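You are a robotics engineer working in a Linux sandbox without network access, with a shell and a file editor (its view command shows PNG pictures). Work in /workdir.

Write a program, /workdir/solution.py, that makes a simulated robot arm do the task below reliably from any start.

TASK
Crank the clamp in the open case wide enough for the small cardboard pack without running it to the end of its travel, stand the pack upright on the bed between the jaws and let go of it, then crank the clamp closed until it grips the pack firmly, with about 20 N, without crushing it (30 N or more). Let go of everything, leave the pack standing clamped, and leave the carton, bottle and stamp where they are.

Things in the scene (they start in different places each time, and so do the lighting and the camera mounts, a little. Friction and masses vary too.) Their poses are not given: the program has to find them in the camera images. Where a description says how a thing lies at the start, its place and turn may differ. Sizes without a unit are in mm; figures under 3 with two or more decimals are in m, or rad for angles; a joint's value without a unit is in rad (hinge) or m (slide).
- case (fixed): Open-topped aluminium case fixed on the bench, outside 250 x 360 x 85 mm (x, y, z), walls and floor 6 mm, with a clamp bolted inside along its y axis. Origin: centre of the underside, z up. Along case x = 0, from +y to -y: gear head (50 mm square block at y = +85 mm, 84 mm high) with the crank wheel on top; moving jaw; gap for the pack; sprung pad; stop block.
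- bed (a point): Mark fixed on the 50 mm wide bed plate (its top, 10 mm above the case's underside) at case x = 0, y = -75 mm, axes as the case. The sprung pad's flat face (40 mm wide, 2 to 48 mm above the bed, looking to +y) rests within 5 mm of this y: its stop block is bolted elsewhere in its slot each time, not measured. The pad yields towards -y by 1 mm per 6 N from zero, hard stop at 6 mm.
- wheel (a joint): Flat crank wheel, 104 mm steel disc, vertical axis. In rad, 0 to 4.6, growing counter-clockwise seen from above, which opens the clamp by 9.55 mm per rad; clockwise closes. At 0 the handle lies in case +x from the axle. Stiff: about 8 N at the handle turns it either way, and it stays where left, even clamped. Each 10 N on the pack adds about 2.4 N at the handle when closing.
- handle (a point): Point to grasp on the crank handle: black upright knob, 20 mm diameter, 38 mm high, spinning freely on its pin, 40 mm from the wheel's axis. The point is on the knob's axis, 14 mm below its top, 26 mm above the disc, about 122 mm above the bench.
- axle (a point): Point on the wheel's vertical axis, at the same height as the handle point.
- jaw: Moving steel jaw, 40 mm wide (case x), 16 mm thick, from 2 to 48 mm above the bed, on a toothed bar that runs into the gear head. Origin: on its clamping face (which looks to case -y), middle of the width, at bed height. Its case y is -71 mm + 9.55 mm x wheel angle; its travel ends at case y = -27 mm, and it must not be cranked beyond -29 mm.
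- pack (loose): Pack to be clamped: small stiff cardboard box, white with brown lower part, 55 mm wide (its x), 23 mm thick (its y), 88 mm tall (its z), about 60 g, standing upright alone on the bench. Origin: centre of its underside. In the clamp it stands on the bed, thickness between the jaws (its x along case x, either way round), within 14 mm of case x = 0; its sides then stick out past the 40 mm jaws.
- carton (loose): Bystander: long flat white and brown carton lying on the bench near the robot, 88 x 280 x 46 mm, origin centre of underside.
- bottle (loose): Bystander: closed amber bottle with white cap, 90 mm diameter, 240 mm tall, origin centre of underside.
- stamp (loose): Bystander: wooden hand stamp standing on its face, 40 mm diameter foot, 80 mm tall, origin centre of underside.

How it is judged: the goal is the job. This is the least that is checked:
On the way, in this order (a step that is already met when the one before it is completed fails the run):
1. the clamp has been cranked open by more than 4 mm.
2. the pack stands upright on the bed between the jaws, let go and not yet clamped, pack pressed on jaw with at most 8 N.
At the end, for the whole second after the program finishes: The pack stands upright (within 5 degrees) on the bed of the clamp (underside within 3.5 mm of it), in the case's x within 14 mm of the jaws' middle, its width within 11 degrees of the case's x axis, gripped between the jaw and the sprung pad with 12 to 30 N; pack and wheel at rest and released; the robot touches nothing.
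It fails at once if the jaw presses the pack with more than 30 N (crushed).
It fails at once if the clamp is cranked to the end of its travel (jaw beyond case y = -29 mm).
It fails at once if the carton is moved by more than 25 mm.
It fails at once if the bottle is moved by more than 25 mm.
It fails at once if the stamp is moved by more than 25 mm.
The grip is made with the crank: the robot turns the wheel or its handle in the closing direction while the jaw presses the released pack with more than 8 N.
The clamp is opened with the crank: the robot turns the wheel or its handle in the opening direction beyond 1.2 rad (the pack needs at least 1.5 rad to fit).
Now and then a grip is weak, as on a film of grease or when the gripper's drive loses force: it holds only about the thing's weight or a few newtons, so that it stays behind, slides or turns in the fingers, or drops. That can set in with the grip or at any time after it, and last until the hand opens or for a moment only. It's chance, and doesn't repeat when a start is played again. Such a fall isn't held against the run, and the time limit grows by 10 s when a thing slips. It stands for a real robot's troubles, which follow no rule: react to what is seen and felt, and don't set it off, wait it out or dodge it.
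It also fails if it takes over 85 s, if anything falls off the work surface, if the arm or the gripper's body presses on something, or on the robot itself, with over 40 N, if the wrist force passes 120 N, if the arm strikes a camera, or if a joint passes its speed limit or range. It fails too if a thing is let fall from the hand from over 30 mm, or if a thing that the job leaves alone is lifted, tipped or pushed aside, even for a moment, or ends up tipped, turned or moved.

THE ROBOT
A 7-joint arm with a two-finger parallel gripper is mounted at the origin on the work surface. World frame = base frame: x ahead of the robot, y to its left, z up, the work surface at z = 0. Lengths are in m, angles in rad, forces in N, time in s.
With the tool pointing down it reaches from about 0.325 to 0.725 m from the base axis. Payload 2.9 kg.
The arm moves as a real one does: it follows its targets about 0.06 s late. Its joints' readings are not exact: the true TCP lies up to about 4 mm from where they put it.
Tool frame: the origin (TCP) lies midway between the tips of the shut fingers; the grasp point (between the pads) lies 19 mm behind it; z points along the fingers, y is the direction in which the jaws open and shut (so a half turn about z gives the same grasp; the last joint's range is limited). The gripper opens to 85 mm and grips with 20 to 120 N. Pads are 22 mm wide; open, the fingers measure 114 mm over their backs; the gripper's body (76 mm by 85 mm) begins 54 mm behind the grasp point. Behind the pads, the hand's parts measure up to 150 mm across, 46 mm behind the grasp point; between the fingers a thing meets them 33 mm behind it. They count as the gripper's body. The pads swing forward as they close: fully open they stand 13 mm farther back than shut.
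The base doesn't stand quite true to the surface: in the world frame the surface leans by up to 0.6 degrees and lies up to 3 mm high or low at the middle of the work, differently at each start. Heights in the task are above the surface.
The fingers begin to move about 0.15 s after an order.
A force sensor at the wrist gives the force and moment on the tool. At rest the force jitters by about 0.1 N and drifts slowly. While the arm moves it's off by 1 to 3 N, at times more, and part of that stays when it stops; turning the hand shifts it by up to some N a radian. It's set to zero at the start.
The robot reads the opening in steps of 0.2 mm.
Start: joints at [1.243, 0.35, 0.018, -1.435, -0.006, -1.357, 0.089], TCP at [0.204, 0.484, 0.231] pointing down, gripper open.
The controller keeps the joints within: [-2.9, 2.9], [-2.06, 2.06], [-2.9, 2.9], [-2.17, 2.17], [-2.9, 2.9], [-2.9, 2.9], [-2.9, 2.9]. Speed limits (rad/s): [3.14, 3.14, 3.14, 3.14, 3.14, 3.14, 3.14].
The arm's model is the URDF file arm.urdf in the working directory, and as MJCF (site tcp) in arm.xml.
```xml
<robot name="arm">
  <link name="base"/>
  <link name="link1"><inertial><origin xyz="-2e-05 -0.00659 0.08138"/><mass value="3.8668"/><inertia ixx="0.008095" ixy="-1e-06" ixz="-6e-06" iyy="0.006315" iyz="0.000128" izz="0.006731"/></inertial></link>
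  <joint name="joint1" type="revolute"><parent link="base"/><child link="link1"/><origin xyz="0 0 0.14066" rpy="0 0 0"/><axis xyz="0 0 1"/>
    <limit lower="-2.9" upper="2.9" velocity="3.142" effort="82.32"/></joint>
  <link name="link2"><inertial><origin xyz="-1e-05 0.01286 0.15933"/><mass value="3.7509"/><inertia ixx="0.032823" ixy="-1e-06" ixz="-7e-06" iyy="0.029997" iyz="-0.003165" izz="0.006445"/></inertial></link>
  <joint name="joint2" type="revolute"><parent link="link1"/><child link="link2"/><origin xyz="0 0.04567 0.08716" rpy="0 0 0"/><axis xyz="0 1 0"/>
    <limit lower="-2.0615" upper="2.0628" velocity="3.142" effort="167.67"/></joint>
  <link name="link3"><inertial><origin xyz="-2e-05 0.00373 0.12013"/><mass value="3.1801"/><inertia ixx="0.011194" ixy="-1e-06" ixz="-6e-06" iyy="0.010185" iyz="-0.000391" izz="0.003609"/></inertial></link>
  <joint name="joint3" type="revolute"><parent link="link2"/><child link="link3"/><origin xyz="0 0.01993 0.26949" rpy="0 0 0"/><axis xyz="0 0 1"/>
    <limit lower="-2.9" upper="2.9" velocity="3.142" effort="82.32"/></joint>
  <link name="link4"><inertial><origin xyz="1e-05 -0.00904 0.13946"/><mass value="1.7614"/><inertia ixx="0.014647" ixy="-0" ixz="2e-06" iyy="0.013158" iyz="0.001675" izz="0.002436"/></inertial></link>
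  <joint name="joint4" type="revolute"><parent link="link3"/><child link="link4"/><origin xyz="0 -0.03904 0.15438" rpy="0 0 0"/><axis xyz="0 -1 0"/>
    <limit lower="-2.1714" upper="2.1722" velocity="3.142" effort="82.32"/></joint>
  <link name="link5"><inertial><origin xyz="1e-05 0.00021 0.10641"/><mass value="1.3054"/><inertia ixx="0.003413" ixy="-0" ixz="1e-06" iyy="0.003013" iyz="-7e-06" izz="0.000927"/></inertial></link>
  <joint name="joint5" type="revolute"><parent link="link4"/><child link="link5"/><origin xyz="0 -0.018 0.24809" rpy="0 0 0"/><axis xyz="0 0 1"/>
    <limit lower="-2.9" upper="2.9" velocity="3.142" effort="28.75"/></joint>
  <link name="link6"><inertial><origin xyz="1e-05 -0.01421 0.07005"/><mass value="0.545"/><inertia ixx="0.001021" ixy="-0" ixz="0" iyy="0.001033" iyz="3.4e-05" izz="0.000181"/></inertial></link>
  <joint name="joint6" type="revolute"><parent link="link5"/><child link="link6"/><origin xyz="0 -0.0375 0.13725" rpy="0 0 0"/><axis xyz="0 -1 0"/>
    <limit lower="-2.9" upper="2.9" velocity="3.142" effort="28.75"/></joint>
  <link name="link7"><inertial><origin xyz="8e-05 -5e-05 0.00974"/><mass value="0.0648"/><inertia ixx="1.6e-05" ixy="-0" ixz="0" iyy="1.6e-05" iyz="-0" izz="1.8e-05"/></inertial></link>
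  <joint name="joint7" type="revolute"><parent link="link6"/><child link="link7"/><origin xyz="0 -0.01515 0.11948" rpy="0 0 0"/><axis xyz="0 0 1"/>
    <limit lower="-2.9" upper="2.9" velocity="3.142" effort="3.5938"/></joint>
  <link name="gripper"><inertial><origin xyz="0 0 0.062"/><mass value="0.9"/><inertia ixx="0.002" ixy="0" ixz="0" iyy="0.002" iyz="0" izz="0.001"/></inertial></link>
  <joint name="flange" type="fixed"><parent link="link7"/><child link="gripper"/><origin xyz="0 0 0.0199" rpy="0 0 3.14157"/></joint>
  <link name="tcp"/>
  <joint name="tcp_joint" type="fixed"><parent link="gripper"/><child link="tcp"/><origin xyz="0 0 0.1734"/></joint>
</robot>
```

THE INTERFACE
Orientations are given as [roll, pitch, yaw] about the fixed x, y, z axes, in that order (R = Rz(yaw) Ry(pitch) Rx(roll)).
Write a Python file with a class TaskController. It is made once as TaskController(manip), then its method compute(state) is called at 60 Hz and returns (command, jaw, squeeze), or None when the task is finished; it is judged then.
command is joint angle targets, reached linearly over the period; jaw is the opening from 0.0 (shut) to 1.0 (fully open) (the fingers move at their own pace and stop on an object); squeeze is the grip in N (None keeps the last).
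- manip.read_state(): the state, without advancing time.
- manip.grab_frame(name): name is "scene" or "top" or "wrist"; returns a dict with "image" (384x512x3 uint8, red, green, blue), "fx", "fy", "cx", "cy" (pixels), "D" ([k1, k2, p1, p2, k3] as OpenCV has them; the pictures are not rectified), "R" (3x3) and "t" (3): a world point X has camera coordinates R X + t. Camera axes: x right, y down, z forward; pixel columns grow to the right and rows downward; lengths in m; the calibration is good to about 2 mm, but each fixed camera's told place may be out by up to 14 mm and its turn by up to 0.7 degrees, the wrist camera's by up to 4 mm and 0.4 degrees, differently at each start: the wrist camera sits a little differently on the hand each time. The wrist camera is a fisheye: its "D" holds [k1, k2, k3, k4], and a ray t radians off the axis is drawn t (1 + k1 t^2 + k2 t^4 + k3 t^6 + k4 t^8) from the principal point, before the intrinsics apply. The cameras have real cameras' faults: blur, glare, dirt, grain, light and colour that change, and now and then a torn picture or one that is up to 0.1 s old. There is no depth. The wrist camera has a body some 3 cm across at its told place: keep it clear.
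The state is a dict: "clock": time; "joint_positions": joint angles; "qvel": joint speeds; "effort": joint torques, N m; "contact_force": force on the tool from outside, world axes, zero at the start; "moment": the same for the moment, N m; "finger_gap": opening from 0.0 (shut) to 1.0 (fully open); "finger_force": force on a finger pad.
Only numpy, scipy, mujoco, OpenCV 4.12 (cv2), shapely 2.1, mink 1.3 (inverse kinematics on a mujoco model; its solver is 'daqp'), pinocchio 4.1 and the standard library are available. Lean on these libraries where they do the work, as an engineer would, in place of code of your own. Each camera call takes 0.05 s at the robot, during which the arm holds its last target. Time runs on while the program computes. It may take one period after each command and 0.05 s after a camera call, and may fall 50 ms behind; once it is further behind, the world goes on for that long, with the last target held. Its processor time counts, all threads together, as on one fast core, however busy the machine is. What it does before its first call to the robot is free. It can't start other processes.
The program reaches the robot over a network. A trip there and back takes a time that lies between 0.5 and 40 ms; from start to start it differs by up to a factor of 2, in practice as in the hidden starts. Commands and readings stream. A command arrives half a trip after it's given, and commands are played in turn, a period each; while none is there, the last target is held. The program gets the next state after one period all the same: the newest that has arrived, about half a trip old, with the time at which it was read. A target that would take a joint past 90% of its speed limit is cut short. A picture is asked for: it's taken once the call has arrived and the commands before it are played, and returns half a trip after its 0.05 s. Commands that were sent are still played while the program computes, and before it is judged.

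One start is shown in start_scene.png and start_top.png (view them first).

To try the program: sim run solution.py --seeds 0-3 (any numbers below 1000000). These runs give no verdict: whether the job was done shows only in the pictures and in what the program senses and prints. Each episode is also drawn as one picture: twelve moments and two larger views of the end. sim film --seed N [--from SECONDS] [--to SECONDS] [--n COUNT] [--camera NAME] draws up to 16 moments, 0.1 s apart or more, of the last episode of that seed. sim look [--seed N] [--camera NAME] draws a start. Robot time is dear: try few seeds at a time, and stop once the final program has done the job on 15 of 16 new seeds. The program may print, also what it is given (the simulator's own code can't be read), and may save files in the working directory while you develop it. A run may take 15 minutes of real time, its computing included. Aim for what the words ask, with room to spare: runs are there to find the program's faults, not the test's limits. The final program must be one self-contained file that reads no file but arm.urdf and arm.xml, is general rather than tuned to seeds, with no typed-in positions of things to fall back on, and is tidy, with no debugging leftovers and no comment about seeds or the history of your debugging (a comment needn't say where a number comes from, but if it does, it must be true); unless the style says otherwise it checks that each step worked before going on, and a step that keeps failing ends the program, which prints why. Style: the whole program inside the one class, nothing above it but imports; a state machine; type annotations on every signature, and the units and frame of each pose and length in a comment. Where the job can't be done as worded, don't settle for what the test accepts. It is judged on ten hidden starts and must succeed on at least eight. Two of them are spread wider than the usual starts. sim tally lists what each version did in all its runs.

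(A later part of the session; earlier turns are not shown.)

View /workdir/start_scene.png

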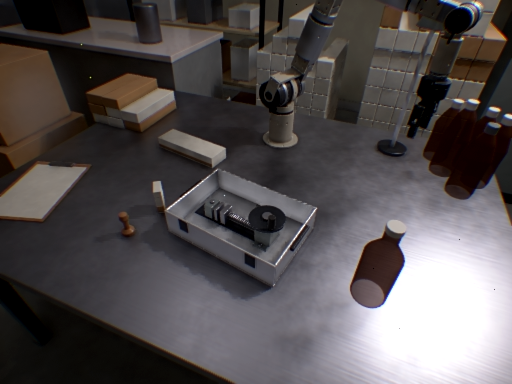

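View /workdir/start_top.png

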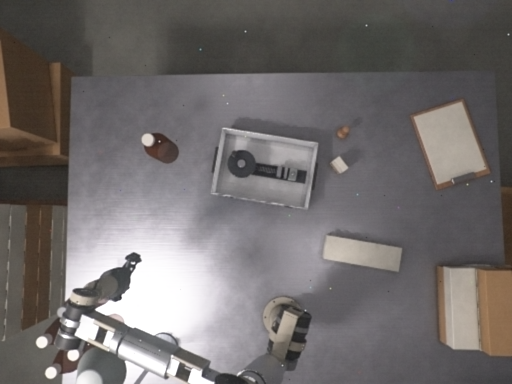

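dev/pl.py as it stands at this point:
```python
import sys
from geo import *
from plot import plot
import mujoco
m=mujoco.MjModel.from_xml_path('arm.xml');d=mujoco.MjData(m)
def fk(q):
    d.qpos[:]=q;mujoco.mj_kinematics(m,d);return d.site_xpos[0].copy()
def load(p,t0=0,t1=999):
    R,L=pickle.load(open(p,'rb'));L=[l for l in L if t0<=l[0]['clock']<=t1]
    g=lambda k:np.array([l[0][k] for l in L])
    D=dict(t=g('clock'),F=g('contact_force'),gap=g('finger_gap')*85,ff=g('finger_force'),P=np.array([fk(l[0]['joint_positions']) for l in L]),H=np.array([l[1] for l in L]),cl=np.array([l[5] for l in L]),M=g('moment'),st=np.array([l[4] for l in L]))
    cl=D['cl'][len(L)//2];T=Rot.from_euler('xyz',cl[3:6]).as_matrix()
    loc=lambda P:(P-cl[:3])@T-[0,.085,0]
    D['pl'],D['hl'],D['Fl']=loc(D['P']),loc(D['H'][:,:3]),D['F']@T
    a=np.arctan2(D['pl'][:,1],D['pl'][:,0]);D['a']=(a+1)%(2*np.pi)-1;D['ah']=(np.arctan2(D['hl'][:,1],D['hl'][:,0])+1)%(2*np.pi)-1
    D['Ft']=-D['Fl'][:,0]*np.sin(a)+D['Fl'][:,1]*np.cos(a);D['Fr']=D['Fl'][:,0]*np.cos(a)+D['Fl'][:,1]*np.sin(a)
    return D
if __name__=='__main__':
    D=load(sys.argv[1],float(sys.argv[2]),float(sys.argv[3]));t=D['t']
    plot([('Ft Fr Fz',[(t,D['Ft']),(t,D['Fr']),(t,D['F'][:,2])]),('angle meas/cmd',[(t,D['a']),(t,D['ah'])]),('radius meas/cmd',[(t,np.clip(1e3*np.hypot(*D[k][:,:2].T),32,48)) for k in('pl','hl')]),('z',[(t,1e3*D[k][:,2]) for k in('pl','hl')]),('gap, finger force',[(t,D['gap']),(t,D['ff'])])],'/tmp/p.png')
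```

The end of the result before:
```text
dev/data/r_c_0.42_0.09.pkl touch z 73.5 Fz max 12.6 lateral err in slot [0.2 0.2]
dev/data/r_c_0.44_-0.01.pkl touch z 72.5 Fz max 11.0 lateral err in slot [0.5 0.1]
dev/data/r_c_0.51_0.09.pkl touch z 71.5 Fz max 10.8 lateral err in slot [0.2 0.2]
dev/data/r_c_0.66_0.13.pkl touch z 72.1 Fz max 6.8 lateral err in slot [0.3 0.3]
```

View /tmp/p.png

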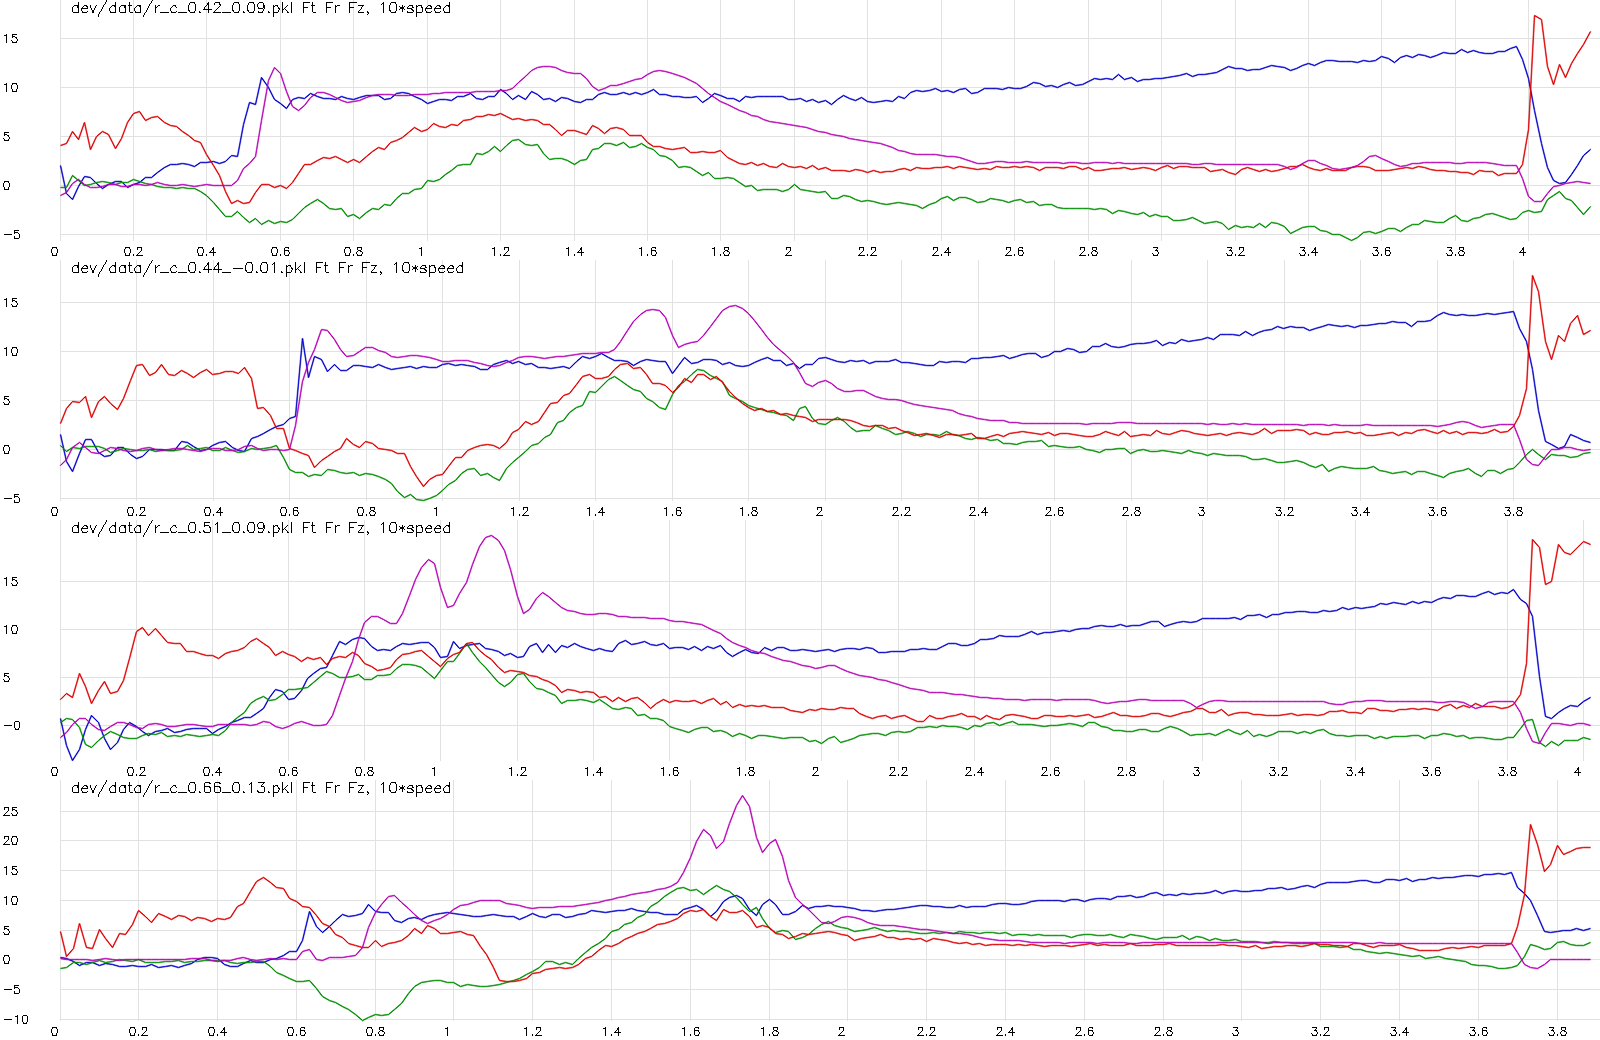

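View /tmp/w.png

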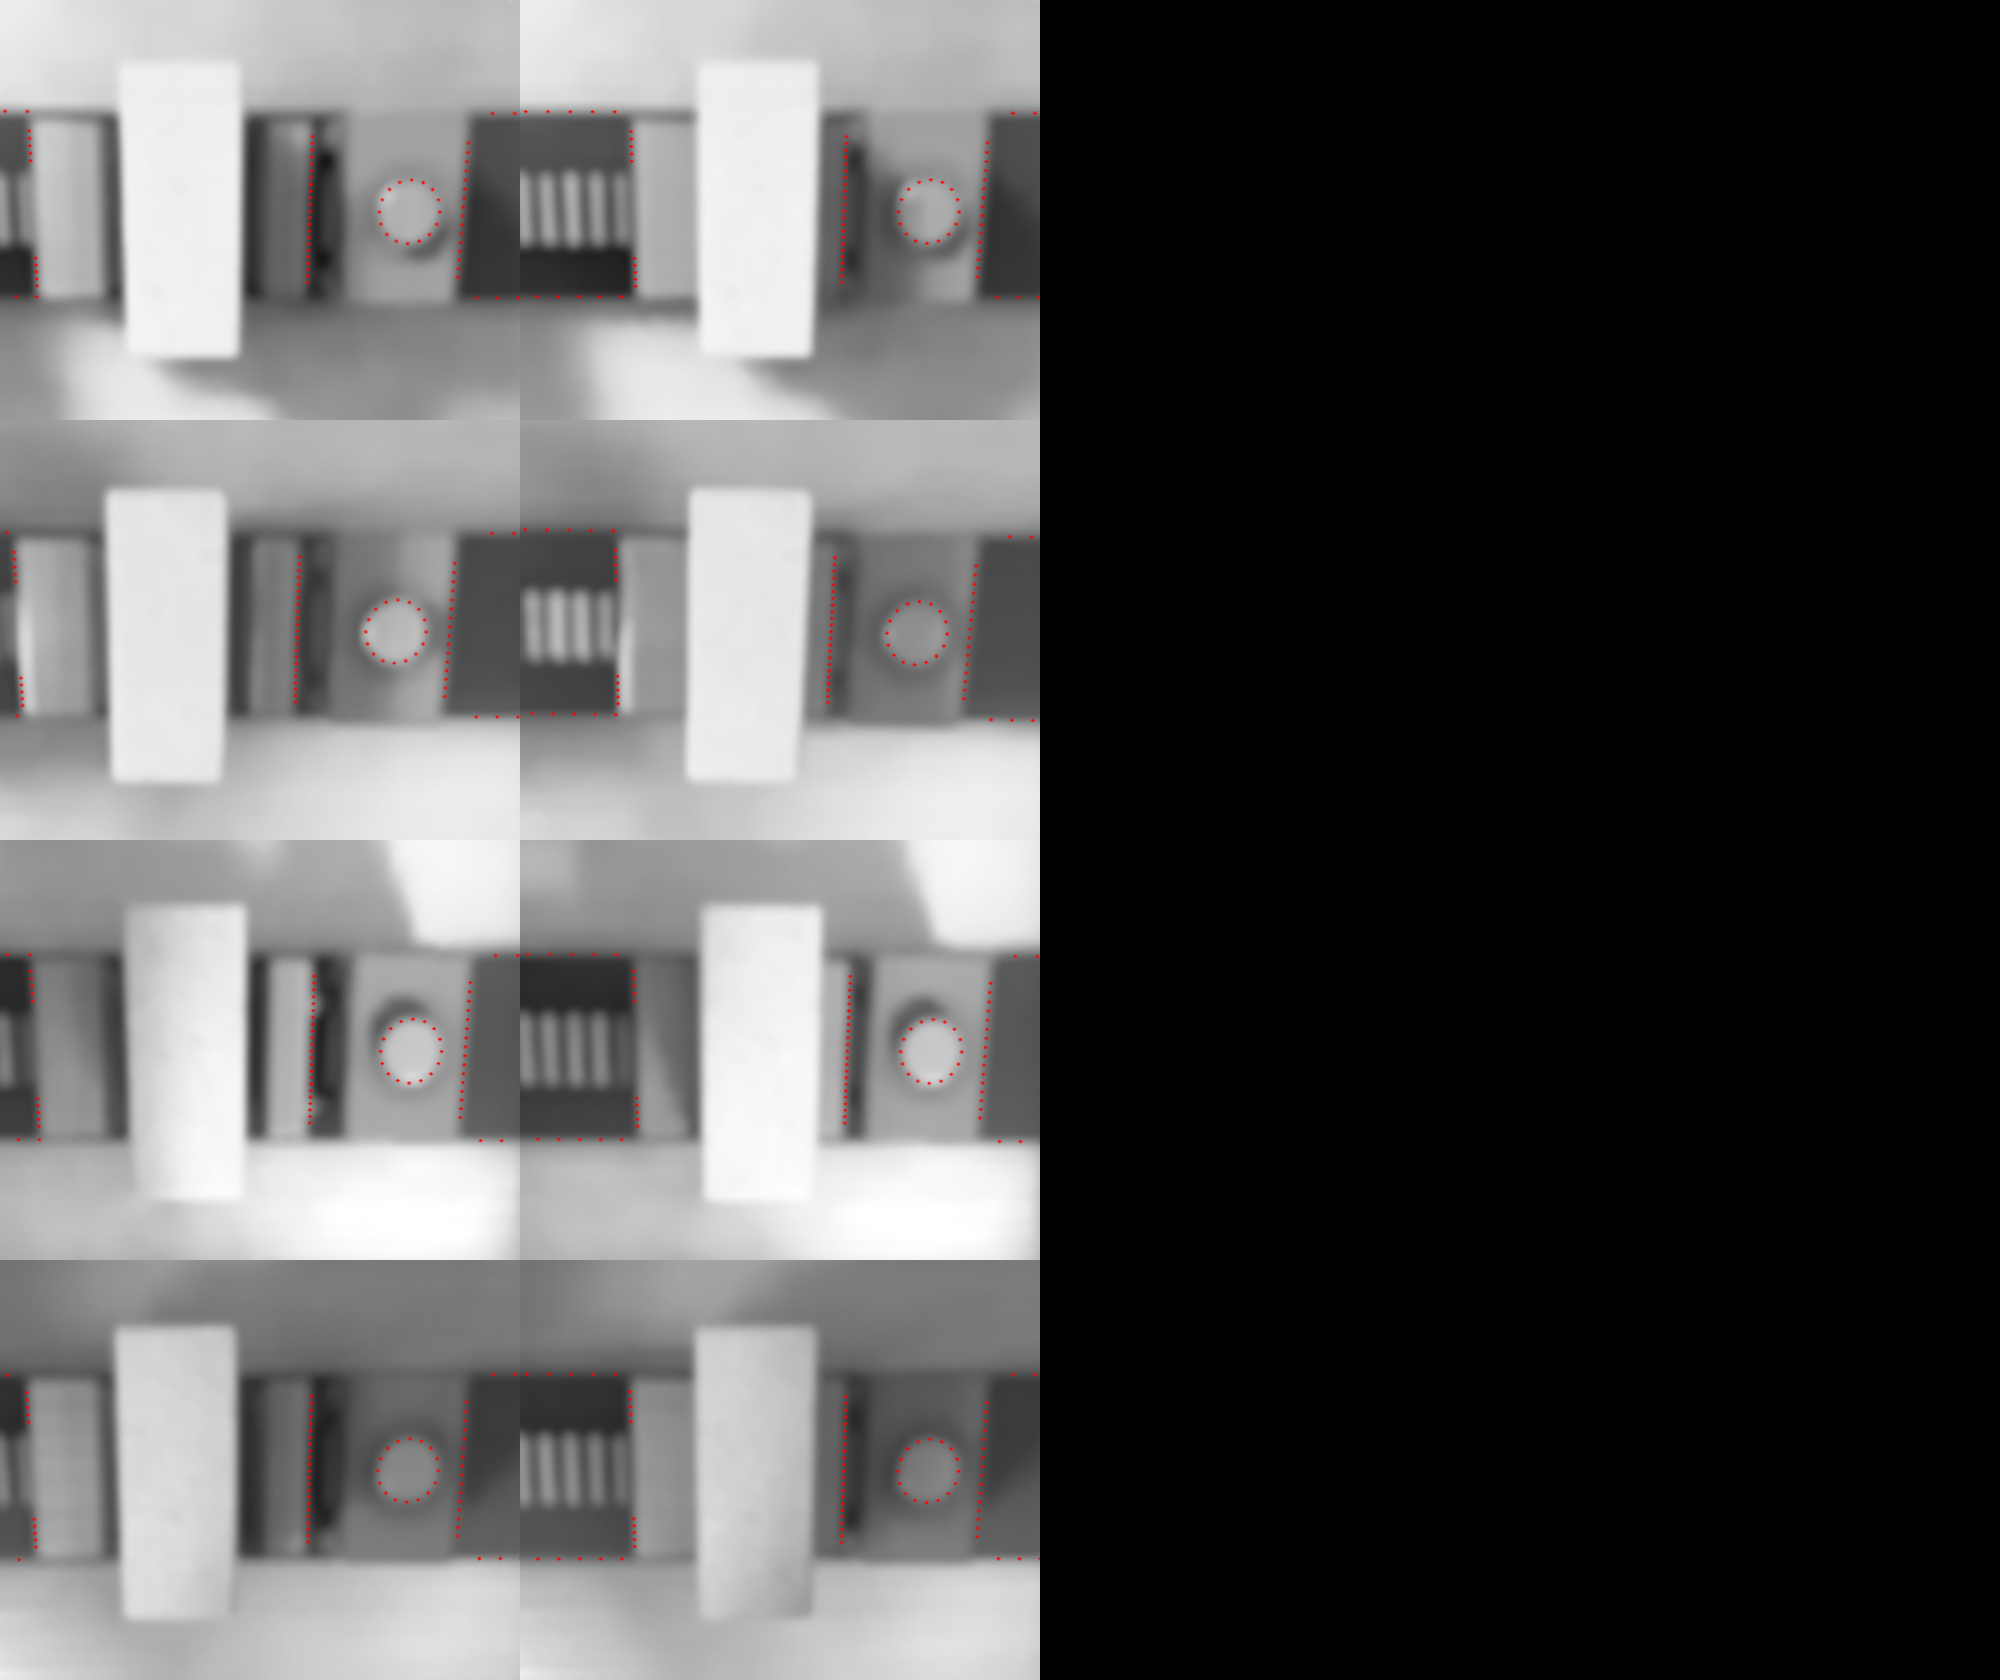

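```bash
cd /workdir; cat > dev/t10.py <<'EOF'
from pl import *
P=[]
for p in sys.argv[1:]:
    R,L=pickle.load(open(p,'rb'));D=load(p);m=np.flatnonzero((D['st']=='CLOSE_CLAMP')&(D['ff']>30));m=np.arange(m[0]-60,m[-1]+30);t=D['t'][m]-D['t'][m[60]]
    q=np.array([L[i][0]['joint_positions'] for i in m]);c=np.array([L[i-5][2] for i in m]);e=np.array([L[i][0]['effort'] for i in m]);v=np.array([L[i][0]['qvel'] for i in m])
    P+=[('cmd-q mrad',[(t,1e3*(c-q)[:,j]) for j in range(6)]),('effort',[(t,(e-e[60])[:,j]) for j in range(6)]),('qvel',[(t,v[:,j]) for j in range(6)])]
plot(P,'/tmp/p.png')
EOF
python dev/t10.py dev/data/r_c_0.66* dev/data/r_c_0.51*
```

View /tmp/p.png

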